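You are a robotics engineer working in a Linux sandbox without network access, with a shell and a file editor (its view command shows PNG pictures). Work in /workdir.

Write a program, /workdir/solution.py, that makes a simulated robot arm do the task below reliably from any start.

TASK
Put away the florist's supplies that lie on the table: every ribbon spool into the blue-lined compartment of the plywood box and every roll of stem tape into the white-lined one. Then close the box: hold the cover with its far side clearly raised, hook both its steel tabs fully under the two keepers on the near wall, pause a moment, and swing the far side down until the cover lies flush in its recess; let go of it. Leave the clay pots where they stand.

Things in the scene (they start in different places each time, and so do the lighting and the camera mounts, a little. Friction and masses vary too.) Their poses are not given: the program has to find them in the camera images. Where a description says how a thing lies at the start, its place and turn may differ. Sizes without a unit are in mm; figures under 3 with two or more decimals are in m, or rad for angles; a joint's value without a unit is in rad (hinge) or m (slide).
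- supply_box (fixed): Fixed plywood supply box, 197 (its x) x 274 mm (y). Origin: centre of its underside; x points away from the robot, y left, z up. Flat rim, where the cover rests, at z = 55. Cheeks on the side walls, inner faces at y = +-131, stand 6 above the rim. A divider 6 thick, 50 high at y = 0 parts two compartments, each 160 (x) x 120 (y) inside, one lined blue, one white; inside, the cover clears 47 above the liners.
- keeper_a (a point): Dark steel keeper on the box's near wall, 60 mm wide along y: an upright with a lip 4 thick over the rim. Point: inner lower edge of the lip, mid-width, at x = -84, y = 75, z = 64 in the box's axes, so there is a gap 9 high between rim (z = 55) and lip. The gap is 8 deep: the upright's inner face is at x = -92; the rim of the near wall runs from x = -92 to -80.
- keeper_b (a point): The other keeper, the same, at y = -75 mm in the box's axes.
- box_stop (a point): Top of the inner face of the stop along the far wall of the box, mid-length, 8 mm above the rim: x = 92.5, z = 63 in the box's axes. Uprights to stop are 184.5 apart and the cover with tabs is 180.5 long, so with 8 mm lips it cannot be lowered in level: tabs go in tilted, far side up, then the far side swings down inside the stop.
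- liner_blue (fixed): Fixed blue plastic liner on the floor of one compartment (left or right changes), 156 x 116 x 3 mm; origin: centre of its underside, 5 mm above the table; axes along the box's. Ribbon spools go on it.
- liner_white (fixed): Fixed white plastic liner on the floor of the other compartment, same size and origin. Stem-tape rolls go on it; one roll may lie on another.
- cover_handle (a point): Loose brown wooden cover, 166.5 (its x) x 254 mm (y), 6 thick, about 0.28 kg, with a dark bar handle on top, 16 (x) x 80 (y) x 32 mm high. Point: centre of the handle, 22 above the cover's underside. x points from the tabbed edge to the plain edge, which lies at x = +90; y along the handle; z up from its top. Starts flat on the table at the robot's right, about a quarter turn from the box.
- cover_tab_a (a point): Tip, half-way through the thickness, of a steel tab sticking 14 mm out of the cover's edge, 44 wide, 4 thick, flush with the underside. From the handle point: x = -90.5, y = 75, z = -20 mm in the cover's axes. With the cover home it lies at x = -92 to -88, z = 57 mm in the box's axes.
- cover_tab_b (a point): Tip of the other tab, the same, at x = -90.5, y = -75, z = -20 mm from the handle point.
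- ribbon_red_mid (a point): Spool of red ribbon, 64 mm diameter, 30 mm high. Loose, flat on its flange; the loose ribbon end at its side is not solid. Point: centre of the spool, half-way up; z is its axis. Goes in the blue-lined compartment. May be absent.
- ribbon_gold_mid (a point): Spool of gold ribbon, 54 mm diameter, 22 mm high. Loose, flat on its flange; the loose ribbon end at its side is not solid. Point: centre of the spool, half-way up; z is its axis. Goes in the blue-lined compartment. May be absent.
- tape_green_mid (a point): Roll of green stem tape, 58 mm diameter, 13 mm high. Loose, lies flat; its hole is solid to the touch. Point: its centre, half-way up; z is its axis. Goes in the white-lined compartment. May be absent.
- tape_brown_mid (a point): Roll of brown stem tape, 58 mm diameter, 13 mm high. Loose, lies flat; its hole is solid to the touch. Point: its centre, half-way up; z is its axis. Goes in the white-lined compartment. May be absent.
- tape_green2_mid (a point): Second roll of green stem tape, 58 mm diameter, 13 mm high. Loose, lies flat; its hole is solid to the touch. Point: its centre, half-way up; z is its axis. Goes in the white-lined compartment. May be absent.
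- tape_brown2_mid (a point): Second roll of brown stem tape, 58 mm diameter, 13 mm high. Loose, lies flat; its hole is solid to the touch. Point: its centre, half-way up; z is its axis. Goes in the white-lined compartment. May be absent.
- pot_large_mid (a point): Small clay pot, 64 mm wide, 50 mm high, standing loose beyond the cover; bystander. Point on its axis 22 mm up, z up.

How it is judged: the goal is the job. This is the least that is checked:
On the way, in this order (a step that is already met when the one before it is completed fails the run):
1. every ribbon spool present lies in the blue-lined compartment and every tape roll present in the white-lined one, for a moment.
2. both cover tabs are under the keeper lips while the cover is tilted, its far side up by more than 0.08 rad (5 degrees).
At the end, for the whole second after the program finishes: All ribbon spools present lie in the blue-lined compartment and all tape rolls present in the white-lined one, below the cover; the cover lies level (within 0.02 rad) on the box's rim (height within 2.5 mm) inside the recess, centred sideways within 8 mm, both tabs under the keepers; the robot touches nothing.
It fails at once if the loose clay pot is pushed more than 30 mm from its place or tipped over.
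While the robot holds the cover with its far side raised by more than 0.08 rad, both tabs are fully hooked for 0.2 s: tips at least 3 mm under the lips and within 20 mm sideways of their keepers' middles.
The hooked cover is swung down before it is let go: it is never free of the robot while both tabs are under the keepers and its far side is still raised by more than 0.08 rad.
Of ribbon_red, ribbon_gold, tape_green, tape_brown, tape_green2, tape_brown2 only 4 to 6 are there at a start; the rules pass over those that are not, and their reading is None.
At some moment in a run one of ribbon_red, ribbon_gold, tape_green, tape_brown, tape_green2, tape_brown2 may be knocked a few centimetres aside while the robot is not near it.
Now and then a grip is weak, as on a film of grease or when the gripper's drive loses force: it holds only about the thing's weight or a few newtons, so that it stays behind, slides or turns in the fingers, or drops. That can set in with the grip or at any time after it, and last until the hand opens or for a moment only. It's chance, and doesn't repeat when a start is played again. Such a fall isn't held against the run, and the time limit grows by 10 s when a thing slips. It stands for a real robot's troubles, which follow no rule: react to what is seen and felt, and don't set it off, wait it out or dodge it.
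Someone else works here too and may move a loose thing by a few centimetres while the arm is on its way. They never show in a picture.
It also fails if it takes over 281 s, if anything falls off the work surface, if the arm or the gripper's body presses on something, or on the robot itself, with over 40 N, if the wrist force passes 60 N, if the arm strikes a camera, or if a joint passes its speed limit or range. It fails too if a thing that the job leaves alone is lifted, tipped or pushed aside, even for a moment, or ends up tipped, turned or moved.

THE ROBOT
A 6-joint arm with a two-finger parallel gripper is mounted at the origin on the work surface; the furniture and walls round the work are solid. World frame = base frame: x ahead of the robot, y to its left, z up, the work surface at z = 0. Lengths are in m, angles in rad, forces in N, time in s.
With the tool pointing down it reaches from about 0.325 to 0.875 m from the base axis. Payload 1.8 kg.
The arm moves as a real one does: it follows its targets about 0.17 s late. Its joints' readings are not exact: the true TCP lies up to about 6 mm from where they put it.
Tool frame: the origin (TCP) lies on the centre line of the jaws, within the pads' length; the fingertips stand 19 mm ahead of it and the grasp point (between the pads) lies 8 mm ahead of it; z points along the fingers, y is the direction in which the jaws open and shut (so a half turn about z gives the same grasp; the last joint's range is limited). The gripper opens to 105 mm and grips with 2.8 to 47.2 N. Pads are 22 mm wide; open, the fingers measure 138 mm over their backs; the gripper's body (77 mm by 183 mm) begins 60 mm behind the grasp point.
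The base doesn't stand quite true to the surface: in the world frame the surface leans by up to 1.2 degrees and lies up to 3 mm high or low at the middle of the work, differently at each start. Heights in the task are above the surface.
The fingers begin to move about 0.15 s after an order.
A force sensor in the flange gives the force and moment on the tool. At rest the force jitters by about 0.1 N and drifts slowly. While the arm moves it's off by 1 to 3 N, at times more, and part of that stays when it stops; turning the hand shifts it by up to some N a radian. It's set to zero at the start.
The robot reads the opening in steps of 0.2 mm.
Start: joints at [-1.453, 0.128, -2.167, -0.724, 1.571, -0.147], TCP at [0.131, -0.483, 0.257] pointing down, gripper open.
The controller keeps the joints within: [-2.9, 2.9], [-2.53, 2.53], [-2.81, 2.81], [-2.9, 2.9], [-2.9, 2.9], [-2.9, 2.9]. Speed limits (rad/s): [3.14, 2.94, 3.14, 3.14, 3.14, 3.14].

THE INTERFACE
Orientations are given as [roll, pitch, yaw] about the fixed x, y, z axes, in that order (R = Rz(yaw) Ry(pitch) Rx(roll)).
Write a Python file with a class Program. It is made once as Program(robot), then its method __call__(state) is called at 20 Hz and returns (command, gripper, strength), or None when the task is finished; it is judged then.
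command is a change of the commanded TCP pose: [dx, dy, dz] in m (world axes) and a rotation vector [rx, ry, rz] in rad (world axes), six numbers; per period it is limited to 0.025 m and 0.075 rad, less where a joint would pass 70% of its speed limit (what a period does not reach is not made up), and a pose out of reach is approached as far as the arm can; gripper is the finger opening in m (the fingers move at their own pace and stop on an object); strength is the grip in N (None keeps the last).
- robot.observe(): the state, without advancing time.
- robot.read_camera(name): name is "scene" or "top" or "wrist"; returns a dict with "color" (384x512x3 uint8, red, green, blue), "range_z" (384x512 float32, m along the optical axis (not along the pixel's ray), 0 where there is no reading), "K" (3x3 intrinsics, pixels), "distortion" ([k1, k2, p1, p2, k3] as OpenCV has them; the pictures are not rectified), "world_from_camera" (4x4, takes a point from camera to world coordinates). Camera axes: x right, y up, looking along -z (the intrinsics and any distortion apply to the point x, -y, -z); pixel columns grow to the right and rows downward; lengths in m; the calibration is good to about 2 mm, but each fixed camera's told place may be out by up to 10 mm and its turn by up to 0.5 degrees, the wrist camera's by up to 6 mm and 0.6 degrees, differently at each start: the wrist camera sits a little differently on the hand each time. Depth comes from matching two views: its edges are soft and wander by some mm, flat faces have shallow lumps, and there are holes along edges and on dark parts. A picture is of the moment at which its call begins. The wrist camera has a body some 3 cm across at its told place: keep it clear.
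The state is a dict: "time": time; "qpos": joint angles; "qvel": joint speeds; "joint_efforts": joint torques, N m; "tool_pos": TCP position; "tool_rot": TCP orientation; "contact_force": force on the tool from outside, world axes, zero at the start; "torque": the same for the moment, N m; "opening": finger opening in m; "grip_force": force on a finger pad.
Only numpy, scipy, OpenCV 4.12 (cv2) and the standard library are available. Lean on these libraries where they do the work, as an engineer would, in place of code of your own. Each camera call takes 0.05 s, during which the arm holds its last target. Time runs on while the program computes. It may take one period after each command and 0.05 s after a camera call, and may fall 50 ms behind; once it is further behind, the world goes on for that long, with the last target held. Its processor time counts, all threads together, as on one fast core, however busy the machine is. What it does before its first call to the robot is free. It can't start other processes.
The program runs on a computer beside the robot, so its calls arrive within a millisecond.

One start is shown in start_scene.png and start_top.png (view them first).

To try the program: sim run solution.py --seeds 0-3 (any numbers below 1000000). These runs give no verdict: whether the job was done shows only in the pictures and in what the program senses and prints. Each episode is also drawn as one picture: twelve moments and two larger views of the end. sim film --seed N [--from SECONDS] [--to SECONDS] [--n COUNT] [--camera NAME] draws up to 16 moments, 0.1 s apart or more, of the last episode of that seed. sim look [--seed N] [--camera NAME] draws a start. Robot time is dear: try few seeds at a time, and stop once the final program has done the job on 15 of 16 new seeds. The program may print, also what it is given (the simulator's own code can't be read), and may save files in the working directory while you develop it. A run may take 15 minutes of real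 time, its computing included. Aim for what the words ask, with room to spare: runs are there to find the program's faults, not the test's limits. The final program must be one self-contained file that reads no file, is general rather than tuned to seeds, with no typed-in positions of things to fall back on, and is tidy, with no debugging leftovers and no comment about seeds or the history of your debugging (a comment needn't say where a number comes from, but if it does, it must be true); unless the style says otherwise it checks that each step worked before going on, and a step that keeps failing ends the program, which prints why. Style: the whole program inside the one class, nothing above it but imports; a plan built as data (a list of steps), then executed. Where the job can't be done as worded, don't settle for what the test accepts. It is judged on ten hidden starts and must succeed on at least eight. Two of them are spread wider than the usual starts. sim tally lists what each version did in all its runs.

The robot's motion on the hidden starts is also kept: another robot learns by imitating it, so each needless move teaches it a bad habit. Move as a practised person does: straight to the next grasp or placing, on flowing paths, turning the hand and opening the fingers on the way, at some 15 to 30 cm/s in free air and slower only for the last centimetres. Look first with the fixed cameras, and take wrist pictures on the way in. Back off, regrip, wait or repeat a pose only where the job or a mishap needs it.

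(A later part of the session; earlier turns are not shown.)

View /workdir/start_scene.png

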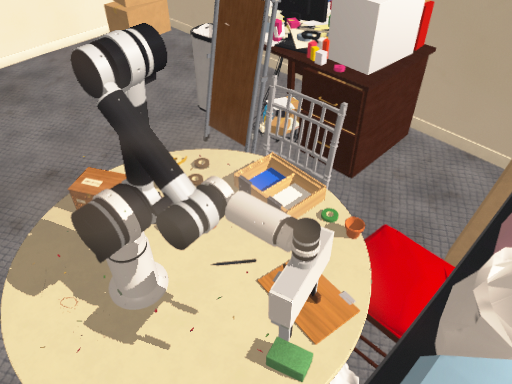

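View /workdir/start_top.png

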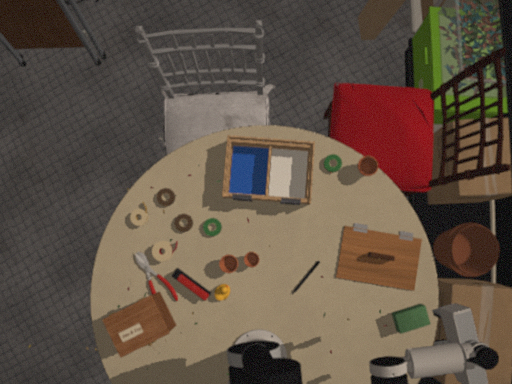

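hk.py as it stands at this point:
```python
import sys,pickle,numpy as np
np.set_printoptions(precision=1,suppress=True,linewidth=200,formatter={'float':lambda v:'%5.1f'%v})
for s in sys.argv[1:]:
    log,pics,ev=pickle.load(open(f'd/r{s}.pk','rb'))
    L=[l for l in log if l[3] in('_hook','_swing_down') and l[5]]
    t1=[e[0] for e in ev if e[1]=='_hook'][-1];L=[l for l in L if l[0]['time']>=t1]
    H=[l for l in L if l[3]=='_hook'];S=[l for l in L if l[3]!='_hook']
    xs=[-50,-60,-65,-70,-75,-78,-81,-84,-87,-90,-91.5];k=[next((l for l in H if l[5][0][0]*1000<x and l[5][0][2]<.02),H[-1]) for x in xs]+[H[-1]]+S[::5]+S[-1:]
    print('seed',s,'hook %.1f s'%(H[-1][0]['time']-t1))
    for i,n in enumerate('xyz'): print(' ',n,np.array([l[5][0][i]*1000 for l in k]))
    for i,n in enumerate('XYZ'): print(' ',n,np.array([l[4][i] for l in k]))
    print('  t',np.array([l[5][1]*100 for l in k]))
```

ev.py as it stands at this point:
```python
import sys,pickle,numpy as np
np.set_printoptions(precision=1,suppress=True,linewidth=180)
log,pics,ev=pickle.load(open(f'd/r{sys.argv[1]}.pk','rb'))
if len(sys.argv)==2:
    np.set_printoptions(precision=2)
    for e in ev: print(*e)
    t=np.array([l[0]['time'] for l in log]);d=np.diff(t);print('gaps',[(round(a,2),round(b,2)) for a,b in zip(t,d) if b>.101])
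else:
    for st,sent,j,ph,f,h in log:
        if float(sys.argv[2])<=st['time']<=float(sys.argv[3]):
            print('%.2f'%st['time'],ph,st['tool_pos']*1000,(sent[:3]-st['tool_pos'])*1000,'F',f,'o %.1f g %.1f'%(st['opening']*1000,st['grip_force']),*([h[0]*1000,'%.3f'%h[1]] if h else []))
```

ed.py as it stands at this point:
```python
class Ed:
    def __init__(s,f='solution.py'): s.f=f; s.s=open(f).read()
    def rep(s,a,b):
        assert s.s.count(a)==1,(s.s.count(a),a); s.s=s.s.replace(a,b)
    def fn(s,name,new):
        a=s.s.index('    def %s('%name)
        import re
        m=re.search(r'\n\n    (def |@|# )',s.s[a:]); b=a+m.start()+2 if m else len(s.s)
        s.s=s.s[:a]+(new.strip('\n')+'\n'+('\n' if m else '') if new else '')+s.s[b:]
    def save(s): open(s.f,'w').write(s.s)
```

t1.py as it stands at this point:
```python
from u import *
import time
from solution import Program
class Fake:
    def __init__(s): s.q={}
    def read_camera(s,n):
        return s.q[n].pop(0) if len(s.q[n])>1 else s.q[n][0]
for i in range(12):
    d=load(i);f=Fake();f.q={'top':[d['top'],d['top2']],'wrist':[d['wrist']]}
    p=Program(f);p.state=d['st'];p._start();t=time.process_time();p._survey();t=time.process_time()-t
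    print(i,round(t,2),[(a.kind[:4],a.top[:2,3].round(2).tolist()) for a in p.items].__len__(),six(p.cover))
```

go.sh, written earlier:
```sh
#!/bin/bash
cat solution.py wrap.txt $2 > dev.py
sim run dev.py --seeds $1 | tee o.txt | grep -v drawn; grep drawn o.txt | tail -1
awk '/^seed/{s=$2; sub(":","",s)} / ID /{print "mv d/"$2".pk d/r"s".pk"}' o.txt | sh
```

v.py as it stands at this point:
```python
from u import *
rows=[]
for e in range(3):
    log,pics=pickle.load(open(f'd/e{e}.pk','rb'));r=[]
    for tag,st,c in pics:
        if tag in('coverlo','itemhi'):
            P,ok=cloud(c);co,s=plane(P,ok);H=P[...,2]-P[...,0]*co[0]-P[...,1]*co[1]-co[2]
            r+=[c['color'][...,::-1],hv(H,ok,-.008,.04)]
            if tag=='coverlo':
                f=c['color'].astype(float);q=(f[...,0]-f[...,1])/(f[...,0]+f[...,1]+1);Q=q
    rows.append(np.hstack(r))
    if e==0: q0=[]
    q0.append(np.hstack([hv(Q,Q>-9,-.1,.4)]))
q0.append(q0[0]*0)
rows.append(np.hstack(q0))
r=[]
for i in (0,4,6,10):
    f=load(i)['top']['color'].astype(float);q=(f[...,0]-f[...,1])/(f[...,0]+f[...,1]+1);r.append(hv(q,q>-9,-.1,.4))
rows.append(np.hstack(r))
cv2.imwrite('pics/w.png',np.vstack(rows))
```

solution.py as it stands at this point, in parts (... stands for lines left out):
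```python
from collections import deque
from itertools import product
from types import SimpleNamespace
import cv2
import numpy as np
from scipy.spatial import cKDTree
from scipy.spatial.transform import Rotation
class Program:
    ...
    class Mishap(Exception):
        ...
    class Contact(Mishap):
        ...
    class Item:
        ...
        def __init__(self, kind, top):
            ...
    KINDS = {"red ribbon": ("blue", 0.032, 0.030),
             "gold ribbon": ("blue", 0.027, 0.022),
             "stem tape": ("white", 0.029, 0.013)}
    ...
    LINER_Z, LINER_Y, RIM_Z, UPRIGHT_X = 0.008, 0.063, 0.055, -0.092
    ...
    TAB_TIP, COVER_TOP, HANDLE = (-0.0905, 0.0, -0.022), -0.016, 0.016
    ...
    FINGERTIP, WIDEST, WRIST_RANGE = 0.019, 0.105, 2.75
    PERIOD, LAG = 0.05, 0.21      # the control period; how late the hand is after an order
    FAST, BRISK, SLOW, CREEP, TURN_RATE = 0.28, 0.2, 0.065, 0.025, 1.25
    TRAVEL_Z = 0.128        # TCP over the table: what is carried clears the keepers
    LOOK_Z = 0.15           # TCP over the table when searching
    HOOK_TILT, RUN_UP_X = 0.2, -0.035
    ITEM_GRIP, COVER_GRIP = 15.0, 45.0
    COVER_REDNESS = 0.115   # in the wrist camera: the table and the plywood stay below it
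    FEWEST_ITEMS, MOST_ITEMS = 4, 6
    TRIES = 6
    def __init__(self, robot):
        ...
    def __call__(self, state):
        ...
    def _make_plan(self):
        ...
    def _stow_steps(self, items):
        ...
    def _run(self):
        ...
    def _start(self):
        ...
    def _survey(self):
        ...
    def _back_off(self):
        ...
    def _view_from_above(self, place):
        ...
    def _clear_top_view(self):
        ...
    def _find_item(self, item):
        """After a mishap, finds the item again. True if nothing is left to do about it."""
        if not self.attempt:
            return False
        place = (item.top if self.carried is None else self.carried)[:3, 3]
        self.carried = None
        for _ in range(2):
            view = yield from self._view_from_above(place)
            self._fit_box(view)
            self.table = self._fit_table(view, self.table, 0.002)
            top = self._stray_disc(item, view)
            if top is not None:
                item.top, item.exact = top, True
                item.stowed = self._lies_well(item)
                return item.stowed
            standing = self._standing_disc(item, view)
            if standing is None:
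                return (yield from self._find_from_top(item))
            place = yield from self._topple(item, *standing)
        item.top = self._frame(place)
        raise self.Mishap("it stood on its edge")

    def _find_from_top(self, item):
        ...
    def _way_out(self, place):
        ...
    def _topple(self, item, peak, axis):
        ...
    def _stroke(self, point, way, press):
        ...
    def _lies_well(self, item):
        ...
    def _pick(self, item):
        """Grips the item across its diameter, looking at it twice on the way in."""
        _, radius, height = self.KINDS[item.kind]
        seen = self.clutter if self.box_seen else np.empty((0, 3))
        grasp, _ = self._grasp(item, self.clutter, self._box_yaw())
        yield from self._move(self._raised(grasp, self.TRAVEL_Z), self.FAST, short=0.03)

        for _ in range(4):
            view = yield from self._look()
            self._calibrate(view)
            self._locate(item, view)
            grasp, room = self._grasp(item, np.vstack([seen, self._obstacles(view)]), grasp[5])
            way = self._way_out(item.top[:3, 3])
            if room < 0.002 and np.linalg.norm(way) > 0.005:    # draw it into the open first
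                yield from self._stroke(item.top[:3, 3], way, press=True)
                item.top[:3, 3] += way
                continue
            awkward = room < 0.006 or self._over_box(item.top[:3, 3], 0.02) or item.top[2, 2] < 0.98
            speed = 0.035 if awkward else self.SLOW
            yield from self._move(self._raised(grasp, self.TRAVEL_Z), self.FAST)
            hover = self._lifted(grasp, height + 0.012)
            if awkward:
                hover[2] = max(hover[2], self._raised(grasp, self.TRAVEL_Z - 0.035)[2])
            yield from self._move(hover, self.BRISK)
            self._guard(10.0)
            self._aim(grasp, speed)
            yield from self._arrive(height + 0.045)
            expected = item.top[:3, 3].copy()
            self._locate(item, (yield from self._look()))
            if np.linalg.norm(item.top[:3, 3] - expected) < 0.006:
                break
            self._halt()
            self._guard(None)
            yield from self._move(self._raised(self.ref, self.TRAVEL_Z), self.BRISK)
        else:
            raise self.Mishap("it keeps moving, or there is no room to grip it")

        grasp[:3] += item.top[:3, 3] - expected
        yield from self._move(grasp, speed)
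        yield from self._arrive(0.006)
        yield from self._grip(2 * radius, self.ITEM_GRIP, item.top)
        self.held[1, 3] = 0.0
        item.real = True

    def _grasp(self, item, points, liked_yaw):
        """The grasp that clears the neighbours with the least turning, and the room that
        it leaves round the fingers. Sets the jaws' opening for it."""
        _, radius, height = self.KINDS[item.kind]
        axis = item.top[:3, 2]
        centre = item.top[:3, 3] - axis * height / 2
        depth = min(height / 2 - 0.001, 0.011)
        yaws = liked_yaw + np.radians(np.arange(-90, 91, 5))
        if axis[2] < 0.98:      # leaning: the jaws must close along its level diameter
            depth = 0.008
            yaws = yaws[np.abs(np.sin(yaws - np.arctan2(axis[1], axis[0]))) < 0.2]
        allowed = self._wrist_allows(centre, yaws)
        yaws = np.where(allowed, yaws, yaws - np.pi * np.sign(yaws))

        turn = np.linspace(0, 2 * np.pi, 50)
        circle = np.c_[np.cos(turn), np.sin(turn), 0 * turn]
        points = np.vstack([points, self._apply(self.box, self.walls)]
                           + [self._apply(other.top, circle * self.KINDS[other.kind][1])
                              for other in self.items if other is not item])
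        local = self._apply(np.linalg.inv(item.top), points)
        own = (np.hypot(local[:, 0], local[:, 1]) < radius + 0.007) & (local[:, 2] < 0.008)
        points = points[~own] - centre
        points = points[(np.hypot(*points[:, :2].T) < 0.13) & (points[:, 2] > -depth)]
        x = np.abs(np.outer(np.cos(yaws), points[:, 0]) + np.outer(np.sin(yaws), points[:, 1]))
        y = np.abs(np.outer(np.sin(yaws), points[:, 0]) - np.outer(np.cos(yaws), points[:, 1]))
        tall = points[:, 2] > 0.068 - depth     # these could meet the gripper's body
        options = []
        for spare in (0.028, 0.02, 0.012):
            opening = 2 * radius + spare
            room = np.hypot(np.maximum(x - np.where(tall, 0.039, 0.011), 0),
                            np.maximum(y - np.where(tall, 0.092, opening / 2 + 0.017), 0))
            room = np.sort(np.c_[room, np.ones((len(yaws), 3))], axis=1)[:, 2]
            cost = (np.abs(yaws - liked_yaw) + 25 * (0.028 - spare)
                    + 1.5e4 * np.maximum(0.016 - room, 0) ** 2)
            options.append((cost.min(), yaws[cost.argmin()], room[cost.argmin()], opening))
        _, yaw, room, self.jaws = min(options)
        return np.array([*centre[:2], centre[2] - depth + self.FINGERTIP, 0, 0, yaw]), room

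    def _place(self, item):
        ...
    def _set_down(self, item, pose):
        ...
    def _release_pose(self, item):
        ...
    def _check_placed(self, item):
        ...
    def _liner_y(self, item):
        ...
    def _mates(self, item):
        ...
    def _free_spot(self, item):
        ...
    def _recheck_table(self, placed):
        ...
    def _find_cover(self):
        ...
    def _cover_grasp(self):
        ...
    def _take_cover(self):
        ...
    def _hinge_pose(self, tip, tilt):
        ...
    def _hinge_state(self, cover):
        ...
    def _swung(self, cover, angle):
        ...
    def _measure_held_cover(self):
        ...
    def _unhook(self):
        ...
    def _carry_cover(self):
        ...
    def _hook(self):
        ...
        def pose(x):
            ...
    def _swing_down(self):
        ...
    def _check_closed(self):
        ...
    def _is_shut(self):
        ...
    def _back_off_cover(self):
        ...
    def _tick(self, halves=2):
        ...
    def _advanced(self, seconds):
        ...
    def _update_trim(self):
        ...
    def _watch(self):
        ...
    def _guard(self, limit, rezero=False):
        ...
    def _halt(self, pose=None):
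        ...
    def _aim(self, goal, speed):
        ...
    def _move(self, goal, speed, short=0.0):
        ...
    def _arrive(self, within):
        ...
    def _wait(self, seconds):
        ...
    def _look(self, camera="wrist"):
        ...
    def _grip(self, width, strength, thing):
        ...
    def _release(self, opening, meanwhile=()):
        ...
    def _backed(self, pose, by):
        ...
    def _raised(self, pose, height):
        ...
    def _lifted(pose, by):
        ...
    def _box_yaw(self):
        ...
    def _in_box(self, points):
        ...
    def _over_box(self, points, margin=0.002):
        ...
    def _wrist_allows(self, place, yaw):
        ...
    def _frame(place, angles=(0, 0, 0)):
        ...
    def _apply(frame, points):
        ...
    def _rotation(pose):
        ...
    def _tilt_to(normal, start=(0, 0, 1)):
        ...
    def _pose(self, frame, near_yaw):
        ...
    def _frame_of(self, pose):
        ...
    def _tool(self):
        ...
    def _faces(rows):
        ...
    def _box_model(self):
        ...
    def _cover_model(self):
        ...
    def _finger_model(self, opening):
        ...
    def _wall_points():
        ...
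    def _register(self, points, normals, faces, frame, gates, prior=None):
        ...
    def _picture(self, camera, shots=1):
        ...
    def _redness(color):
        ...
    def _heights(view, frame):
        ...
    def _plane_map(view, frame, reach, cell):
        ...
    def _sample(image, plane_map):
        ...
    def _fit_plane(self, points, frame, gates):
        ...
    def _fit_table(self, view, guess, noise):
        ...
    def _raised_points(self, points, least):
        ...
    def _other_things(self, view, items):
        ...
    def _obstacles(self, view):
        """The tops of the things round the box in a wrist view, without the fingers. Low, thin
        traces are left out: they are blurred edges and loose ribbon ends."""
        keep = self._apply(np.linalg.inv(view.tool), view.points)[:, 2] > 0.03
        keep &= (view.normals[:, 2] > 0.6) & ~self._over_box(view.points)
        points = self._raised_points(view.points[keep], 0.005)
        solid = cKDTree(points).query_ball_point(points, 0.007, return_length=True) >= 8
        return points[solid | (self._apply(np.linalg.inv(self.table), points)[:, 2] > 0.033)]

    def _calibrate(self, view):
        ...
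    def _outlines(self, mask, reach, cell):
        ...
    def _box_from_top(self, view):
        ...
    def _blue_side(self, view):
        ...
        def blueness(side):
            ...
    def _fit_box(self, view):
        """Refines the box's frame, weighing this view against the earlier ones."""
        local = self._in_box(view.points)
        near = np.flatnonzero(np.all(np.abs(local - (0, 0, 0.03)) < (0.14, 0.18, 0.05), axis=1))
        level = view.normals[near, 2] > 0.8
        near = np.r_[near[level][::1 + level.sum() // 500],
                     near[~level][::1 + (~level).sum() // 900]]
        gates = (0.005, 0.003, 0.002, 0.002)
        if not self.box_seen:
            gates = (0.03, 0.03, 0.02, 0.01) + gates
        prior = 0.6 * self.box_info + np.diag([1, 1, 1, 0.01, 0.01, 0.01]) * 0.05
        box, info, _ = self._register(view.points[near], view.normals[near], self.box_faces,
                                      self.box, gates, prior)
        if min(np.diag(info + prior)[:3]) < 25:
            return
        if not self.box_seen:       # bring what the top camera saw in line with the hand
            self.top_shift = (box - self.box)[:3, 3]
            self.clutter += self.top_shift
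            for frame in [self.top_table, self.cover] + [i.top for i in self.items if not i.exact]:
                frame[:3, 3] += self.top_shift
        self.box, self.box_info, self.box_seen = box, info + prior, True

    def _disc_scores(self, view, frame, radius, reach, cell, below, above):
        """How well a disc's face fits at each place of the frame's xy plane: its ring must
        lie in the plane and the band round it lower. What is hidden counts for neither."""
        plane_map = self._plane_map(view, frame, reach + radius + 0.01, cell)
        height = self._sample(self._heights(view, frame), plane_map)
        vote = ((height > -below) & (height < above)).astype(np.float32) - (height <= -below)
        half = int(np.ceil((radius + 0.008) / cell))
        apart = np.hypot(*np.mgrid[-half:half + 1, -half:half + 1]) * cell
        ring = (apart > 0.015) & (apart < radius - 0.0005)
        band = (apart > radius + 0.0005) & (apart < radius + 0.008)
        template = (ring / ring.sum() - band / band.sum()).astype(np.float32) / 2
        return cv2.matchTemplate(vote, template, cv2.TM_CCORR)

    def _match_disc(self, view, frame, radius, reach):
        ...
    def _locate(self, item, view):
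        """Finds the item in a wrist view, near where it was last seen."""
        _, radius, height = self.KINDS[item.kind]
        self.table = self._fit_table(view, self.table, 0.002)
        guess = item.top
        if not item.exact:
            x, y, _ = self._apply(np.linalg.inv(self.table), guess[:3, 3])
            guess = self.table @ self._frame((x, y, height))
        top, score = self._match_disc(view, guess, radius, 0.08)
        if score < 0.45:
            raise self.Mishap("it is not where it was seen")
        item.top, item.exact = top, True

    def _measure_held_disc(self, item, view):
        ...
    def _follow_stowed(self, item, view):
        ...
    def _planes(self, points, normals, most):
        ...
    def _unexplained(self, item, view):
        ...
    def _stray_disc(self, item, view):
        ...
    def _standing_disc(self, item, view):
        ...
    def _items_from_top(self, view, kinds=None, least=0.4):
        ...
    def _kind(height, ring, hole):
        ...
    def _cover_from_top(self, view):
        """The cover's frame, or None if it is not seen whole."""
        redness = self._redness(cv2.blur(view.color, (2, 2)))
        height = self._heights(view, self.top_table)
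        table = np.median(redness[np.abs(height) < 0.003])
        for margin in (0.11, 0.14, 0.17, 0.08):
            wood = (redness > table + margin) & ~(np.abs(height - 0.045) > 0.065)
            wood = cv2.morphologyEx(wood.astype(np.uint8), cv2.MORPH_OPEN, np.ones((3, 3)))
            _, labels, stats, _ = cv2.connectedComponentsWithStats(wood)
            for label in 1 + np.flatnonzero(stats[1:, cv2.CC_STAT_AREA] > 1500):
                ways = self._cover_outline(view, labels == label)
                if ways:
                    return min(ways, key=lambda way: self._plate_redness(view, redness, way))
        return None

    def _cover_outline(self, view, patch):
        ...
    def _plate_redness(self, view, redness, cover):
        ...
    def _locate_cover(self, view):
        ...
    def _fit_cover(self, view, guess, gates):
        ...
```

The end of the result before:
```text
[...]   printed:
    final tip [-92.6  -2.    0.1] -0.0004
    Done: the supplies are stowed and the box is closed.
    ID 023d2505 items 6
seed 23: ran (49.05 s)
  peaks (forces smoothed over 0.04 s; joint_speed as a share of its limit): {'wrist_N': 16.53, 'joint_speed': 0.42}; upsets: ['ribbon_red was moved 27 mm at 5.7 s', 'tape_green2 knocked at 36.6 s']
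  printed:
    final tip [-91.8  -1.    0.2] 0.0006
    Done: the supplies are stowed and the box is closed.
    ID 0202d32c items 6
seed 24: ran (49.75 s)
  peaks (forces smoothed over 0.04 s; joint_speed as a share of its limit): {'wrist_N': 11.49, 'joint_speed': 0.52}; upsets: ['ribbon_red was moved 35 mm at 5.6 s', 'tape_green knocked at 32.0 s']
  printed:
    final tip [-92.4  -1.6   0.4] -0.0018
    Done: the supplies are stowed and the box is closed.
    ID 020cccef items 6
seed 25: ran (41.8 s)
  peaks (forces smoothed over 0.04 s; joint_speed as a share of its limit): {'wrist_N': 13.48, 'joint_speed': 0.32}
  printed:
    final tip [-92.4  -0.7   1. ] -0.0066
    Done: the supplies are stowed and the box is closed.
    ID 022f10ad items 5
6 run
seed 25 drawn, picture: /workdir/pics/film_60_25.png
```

```bash
cd /workdir; cat > pl.py <<'E'
import sys,pickle,cv2,numpy as np
rows=[]
for s in sys.argv[1:]:
    log,pics,ev=pickle.load(open(f'd/r{s}.pk','rb'))
    t=np.array([l[0]['time'] for l in log]);P=np.array([l[0]['tool_pos'] for l in log]);yaw=np.unwrap([l[0]['tool_rot'][2] for l in log]);o=np.array([l[0]['opening'] for l in log])
    v=np.r_[0,np.linalg.norm(np.diff(P,axis=0),axis=1)/np.diff(t)]
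    im=np.full((400,2000,3),255,np.uint8)
    for y in (0,.1,.2,.3): cv2.line(im,(0,int(390-y*1100)),(1600,int(390-y*1100)),(210,210,210))
    for a,c in((v,(0,0,255)),(P[:,2],(255,0,0)),(yaw/12+.17,(0,160,0)),(o,(150,150,150))): cv2.polylines(im,[np.c_[t/t[-1]*1600,390-a*1100].astype(np.int32)],False,c)
    cv2.polylines(im,[np.c_[1800-P[:,1]*380,390-P[:,0]*500].astype(np.int32)],False,(0,0,0))
    cv2.putText(im,f'{s} T={t[-1]:.0f}',(5,15),0,.6,(0,0,0));rows.append(im)
    print(s,'gaps',[(round(float(a),1),round(float(b),2)) for a,b in zip(t,np.diff(t)) if b>.101])
cv2.imwrite('pics/w.png',np.vstack(rows))
E
python3 pl.py 20 23 24 21; python3 hk.py 20 23 25; python3 ev.py 24 | sed -n 12,32p
```

View /workdir/pics/w.png

```text
20 gaps [(0.0, 0.2)]
23 gaps [(0.0, 0.2)]
24 gaps [(0.0, 0.2)]
21 gaps [(0.0, 0.25)]
seed 20 hook 2.7 s
  x [-51.6 -61.0 -66.4 -71.5 -76.2 -78.8 -81.2 -84.9 -87.4 -91.0 -91.9 -92.1 -91.9 -91.8 -91.5 -91.7 -91.9 -92.0]
  y [  0.6   2.0   1.4  -0.0  -0.6  -0.6  -0.6  -0.5  -0.5  -0.5  -0.5  -0.6  -0.7  -0.7  -1.0  -0.9  -0.8  -0.7]
  z [  8.0   6.4   5.7   4.8   3.4   3.0   2.6   2.1   1.7   1.1   1.0   1.8   1.3   0.0  -1.3  -1.3  -1.4  -1.4]
  X [  0.9   0.8   0.3   0.6   0.1   0.0   0.1   0.0  -0.1  -0.2   3.9  12.2  12.0  15.5  11.3  10.5   9.7   8.9]
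  Y [  0.0  -0.4  -0.2  -0.2   0.0   0.0   0.4  -0.3  -0.5   0.2   0.3   0.7   0.8   0.6   4.2  -2.0  -2.1  -2.2]
  Z [  0.2   0.3   0.7   0.0   0.7   0.7   0.3   0.3   0.3   0.3  -0.1  -1.0  -0.7   4.5  13.8  13.0  12.0  12.8]
  t [ 20.2  20.1  20.2  20.2  20.0  20.0  20.0  20.0  20.0  20.0  20.1  20.8  21.4  20.6  15.9   9.5   3.4   1.8]
seed 23 hook 2.7 s
  x [-51.9 -61.7 -65.4 -70.6 -75.1 -79.0 -81.4 -85.1 -87.4 -90.7 -91.5 -91.7 -91.4 -91.4 -91.6 -91.7 -91.9 -91.9]
  y [ -0.7  -0.5  -0.5  -0.5  -0.5  -0.5  -0.5  -0.5  -0.5  -0.5  -0.5  -0.5  -0.5  -0.5   0.0   0.1  -0.1  -0.2]
  z [  7.3   5.1   4.4   3.5   2.9   2.3   2.1   1.6   1.4   1.2   1.1   2.1   1.4   1.1   1.1   1.4   1.5   1.5]
  X [  0.3   0.2   0.0  -0.5  -0.3  -0.3  -0.2  -0.2   0.1  -0.1   3.4   9.2   9.2  11.2  12.4  12.2  10.9  11.0]
  Y [ -0.6  -2.3   0.0   0.0  -0.2   0.0   0.2   0.7   0.4   0.3  -0.4  -0.8  -0.6  -1.3  -3.9   0.6   0.4   0.1]
  Z [  0.2  -0.1   0.0  -0.3  -0.1  -0.2  -0.4  -0.2  -0.5  -0.2  -0.3  -1.9  -1.3   1.4   0.0  -0.3  -0.7  -0.3]
  t [ 20.1  19.9  19.9  19.9  19.9  19.9  19.9  20.0  20.0  20.0  20.1  20.8  21.4  20.7  16.2  10.0   3.9   1.8]
seed 25 hook 2.8 s
  x [-51.9 -61.5 -65.3 -70.5 -75.1 -78.9 -81.3 -84.9 -87.3 -90.7 -91.7 -92.8 -92.4 -92.3 -92.1 -92.4 -92.6 -92.6]
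  y [  0.7   2.2   2.0   0.5  -0.4  -0.6  -0.6  -0.6  -0.5  -0.6  -0.6  -0.6  -0.9  -0.9  -1.3  -1.0  -0.7  -0.6]
  z [  7.4   5.3   4.6   3.8   3.1   2.6   2.4   2.1   1.9   1.7   1.6   2.5   1.9   0.7   0.0   0.1   0.0   0.1]
  X [ -0.3  -0.5   0.0   0.6   0.6   0.6   1.0   0.3   0.4   0.8   0.7  10.0   9.8  12.8   8.7   7.8   7.4   7.4]
  Y [  0.4   0.2   0.0  -0.6  -0.5  -0.5  -0.7  -0.8  -0.6  -0.4  -0.4  -0.5  -0.7  -2.3   1.4  -4.6  -3.1  -3.1]
  Z [ -0.3   0.1   0.0  -0.1   0.5   0.3  -0.5   0.1  -0.0   0.1  -0.0  -1.7  -1.9   5.0   9.3   8.0   7.2   6.6]
  t [ 20.1  19.9  19.9  19.9  19.9  19.9  20.0  20.0  20.1  20.2  20.2  20.9  21.6  20.8  16.1   9.7   3.6   2.0]
7.15   disc 0.91 [ 0.   0.  -0.2] dist 28
7.15 _find_item
7.15 _pick
7.9   disc 0.96 [ 1.5 -0.   0.1] dist 144
8.6   disc 0.96 [-1.5 -0.   0.4] dist 54
9.2 _grip
9.6   gripped 53.7 tipz 2.6 [ 0.1  0.2 -1.2] 14.979874938726425
9.6 _place
11.05   box [579.2  27.4  -0.1] [ 1.13 -0.42  0.31]
11.05   disc 0.78 [-0. -1.  0.] dist 2
12.2 _release
12.45 _check_placed
12.8   disc 0.96 [-1.  -1.   0.3] dist 17
12.8 _find_item
12.8 _pick
14.1   disc 0.84 [1.5 1.5 0. ] dist 156
14.85   disc 0.97 [-0. -0.  0.] dist 53
15.35 _grip
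15.75   gripped 57.1 tipz 2.7 [ 0.3 -0.5 -0.5] 14.998274168756325
15.75 _place
16.95   box [579.2  27.2  -0.2] [ 1.06 -0.46  0.44]
```

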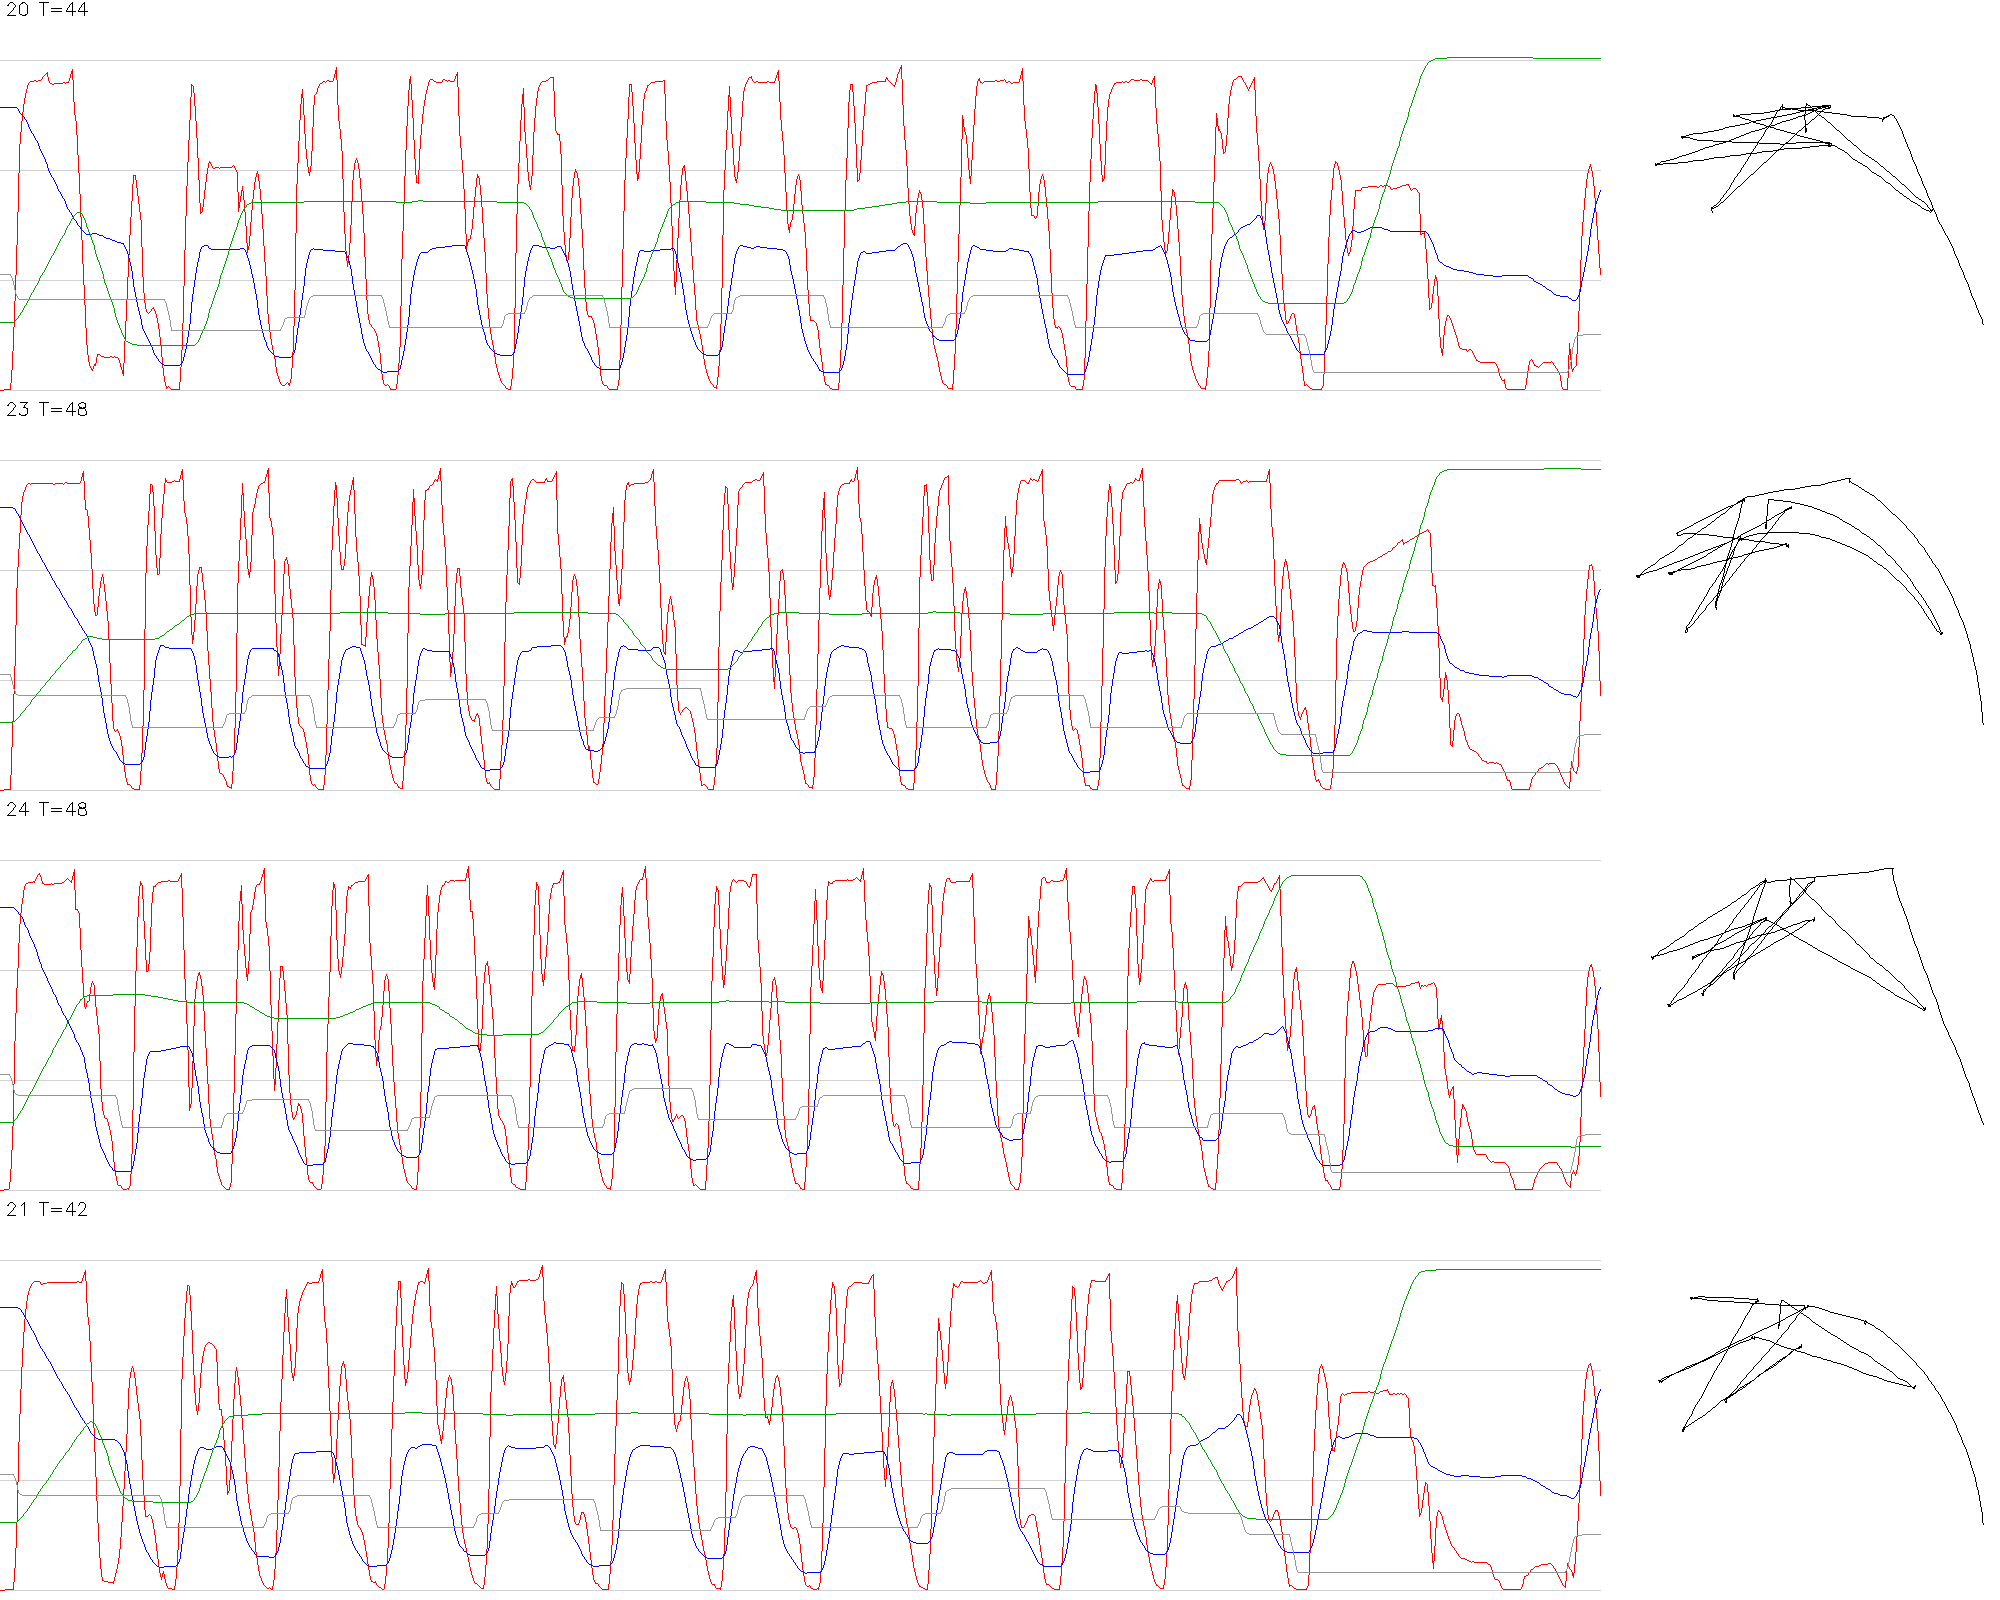

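```bash
cd /workdir; python3 - <<'E'
from ed import Ed
e=Ed()
e.rep('''        if not self.box_seen:       # bring what the top camera saw in line with the hand
            self.top_shift = (box - self.box)[:3, 3]
            self.clutter += self.top_shift
            for frame in [self.top_table, self.cover] + [i.top for i in self.items if not i.exact]:
                frame[:3, 3] += self.top_shift
''','''        if not self.box_seen:
            self._shift_top((box - self.box)[:3, 3])
''')
e.rep('''    def _disc_scores(''','''    def _shift_top(self, shift):
        """Brings the top camera, and all that only it has seen, in line with the hand."""
        self.top_shift = self.top_shift + shift
        self.clutter = self.clutter + shift
        rough = [item.top for item in self.items if not item.exact]
        for frame in [self.top_table, self.box, self.cover] + rough:
            frame[:3, 3] += shift

    def _disc_scores(''')
e.rep('''        item.top, item.exact = top, True

    def _measure_held_disc''','''        shift = (top - item.top)[:3, 3]
        first = not self.box_seen and not self.top_shift.any()
        item.top, item.exact = top, True
        if first and np.linalg.norm(shift[:2]) < 0.018:     # more means that it was moved
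            self._shift_top(shift)

    def _measure_held_disc''')
e.rep("        keep &= (view.normals[:, 2] > 0.6) & ~self._over_box(view.points)\n","        keep &= view.normals[:, 2] > 0.6\n        if self.box_seen:\n            keep &= ~self._over_box(view.points)\n")
e.rep("The tops of the things round the box in a wrist view, without the fingers. Low, thin\n        traces are left out: they are blurred edges and loose ribbon ends.","The tops of the things in a wrist view, without the fingers or a box that is known.\n        Low, thin traces are left out: they are blurred edges and loose ribbon ends.")
e.rep("        seen = self.clutter if self.box_seen else np.empty((0, 3))\n","")
e.rep("self._grasp(item, self.clutter, self._box_yaw())","self._grasp(item, self.clutter, self._box_yaw(), 0.018)")
e.rep("            grasp, room = self._grasp(item, np.vstack([seen, self._obstacles(view)]), grasp[5])\n","""            near = self._obstacles(view)
            if self.top_shift.any():
                near = np.vstack([near, self.clutter])
            grasp, room = self._grasp(item, near, grasp[5], 0.014)
""")
e.rep("def _grasp(self, item, points, liked_yaw):","def _grasp(self, item, points, liked_yaw, liked_room):")
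e.rep("np.maximum(0.016 - room, 0)","np.maximum(liked_room - room, 0)")
e.rep('''        for margin in (0.11, 0.14, 0.17, 0.08):
            wood = (redness > table + margin) & ~(np.abs(height - 0.045) > 0.065)
''','''        for highest, margin in product((0.018, 0.11), (0.11, 0.14, 0.17, 0.08)):
            wood = ((redness > table + margin) & (redness < table + 0.35)
                    & ~(height > highest) & ~(height < -0.02))
''')
e.save()
E
python3 t1.py | cut -c1-70
cat > inj4.txt <<'E'

Logged=Program
class Program(Logged):
    def _start(s):
        super()._start(); s.rng=np.random.default_rng(); s.done=set(); s.left=0; s.stage=0
    def _set_down(s,item,pose):
        if len(s.done)<2 and id(item) not in s.done:
            s.done.add(id(item)); off=s.rng.uniform(.005,.014)
            keep=item.spot; item.spot=np.array([keep[0]*.5,np.sign(keep[1])*(.123-off),.064]); pose=s._release_pose(item); item.spot=keep
            print('%.1f EDGE'%s.state['time'],item.kind,round(off*1000))
            yield from s._move(pose,.1); yield from s._arrive(.003); yield from s._release(.1); yield from s._wait(.3)
            raise s.Mishap('injected')
        yield from super()._set_down(item,pose)
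    def _hook(s):
        if s.stage==0:
            s.stage=1; s.loose=True; raise s.Mishap('injected loose')
        yield from super()._hook()
    def inject(s,out):
        if s.stage==1 and s.phase=='_hook' and s.held is not None:
            (x,y,z),t=Base._hinge_state(s,s._tool()@s.held)
            if x<-.088 and z<.005: s.stage=2; s.left=8; print('DROP hooked')
        if s.left: s.left-=1; return out[0],.04,out[2]
        return out
    def _stroke(s,p,w,press):
        print('%.1f stroke'%s.state['time'],(s._in_box(p)*1000).round(),(w*1000).round(),press); return (yield from super()._stroke(p,w,press))
    def _lies_well(s,i):
        r=super()._lies_well(i); print('   found',(s._in_box(i.top[:3,3])*1000).round(),'tilt',round(np.degrees(np.arccos(i.top[2,2]))),r); return r
E
./go.sh 0,8,21 inj4.txt
```

```text
0 0.21 4 [ 372.07 -344.22   20.47   -0.75    1.56 -152.85]
1 0.2 6 [ 381.43 -331.71   18.14    0.19   -0.42  162.82]
2 0.2 6 [ 324.98 -357.28   18.71    0.66   -2.33  172.55]
3 0.19 5 [ 393.03 -326.5    21.69   -2.     -0.07  163.11]
4 0.16 4 [ 337.   -342.15   19.79   -0.07    0.43 -156.4 ]
5 0.16 5 [ 367.98 -357.26   19.05    0.56   -1.73  167.82]
6 0.15 4 [ 317.47 -366.91   34.3     1.38    0.56  176.27]
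7 0.15 5 [ 385.52 -335.78   16.54    2.14    0.43 -149.57]
8 0.2 4 [ 323.62 -384.51   32.12   -0.48   -0.33 -175.73]
9 0.21 4 [ 433.98 -304.56   23.86    1.2    -0.82 -167.69]
10 0.2 5 [ 362.44 -320.94   23.3    -1.06    1.74 -169.99]
11 0.2 6 [ 314.19 -372.97   22.93    0.9     0.55  159.54]
seed 0: ran (60.49 s)
  peaks (forces smoothed over 0.04 s; joint_speed as a share of its limit): {'wrist_N': 67.65, 'joint_speed': 0.44}; upsets: ['ribbon_red knocked at 51.7 s']
  printed:
    5.3 EDGE stem tape 9
    6.9 s, stow the stem tape: injected.
       found [18. 67. 21.] tilt 1 False
    16.9 s, stow the gold ribbon: it slipped out of the fingers.
       found [-186.  185.   22.] tilt 0 False
    20.6 EDGE gold ribbon 6
    22.2 s, stow the gold ribbon: injected.
       found [ 19. -72.  30.] tilt 1 False
    47.5 s, close the box: injected loose.
    53.6 s, close the box: the cover has shifted in the fingers.
    53.8 s, close the box: it slipped out of the fingers.
    DROP hooked
    59.4 s, close the box: the hand met something.
    60.0 s, close the box: the hand met something.
    60.5 s, close the box: the hand met something.
    Stopped: could not close the box in 6 tries.
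    ID 0231521a items 4
seed 8: ran (50.3 s)
  peaks (forces smoothed over 0.04 s; joint_speed as a share of its limit): {'wrist_N': 54.7, 'joint_speed': 0.56}; upsets: ['tape_green2 knocked at 20.6 s', 'ribbon_gold was moved 16 mm at 21.1 s']
  printed:
    4.8 EDGE stem tape 12
    6.3 s, stow the stem tape: injected.
       found [ 15. -58.  21.] tilt 1 False
    17.3 EDGE stem tape 7
    18.9 s, stow the stem tape: injected.
       found [-24. -72.  21.] tilt 1 True
    38.9 s, close the box: injected loose.
    DROP hooked
    47.8 s, close the box: the hand met something.
    48.4 s, close the box: the hand met something.
    48.9 s, close the box: the hand met something.
    48.9 s, close the box: the hand met something.
    49.0 s, close the box: the hand met something.
    Stopped: could not close the box in 6 tries.
    ID 02151c50 items 4
seed 21: stopped at 53.70 s: the force at the wrist passed 60 N (53.7 s)
  peaks (forces smoothed over 0.04 s; joint_speed as a share of its limit): {'wrist_N': 65.57, 'joint_speed': 0.42}; upsets: ['ribbon_gold knocked at 41.8 s']
  printed:
    4.7 EDGE stem tape 6
    6.3 s, stow the stem tape: injected.
       found [ 18. -77.  21.] tilt 1 False
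    17.2 EDGE stem tape 6
    18.9 s, stow the stem tape: injected.
       found [-21. -73.  21.] tilt 1 True
    43.8 s, close the box: injected loose.
    DROP hooked
    52.6 s, close the box: the hand met something.
    53.1 s, close the box: the hand met something.
3 run
seed 21 drawn, picture: /workdir/pics/film_63_21.png
```

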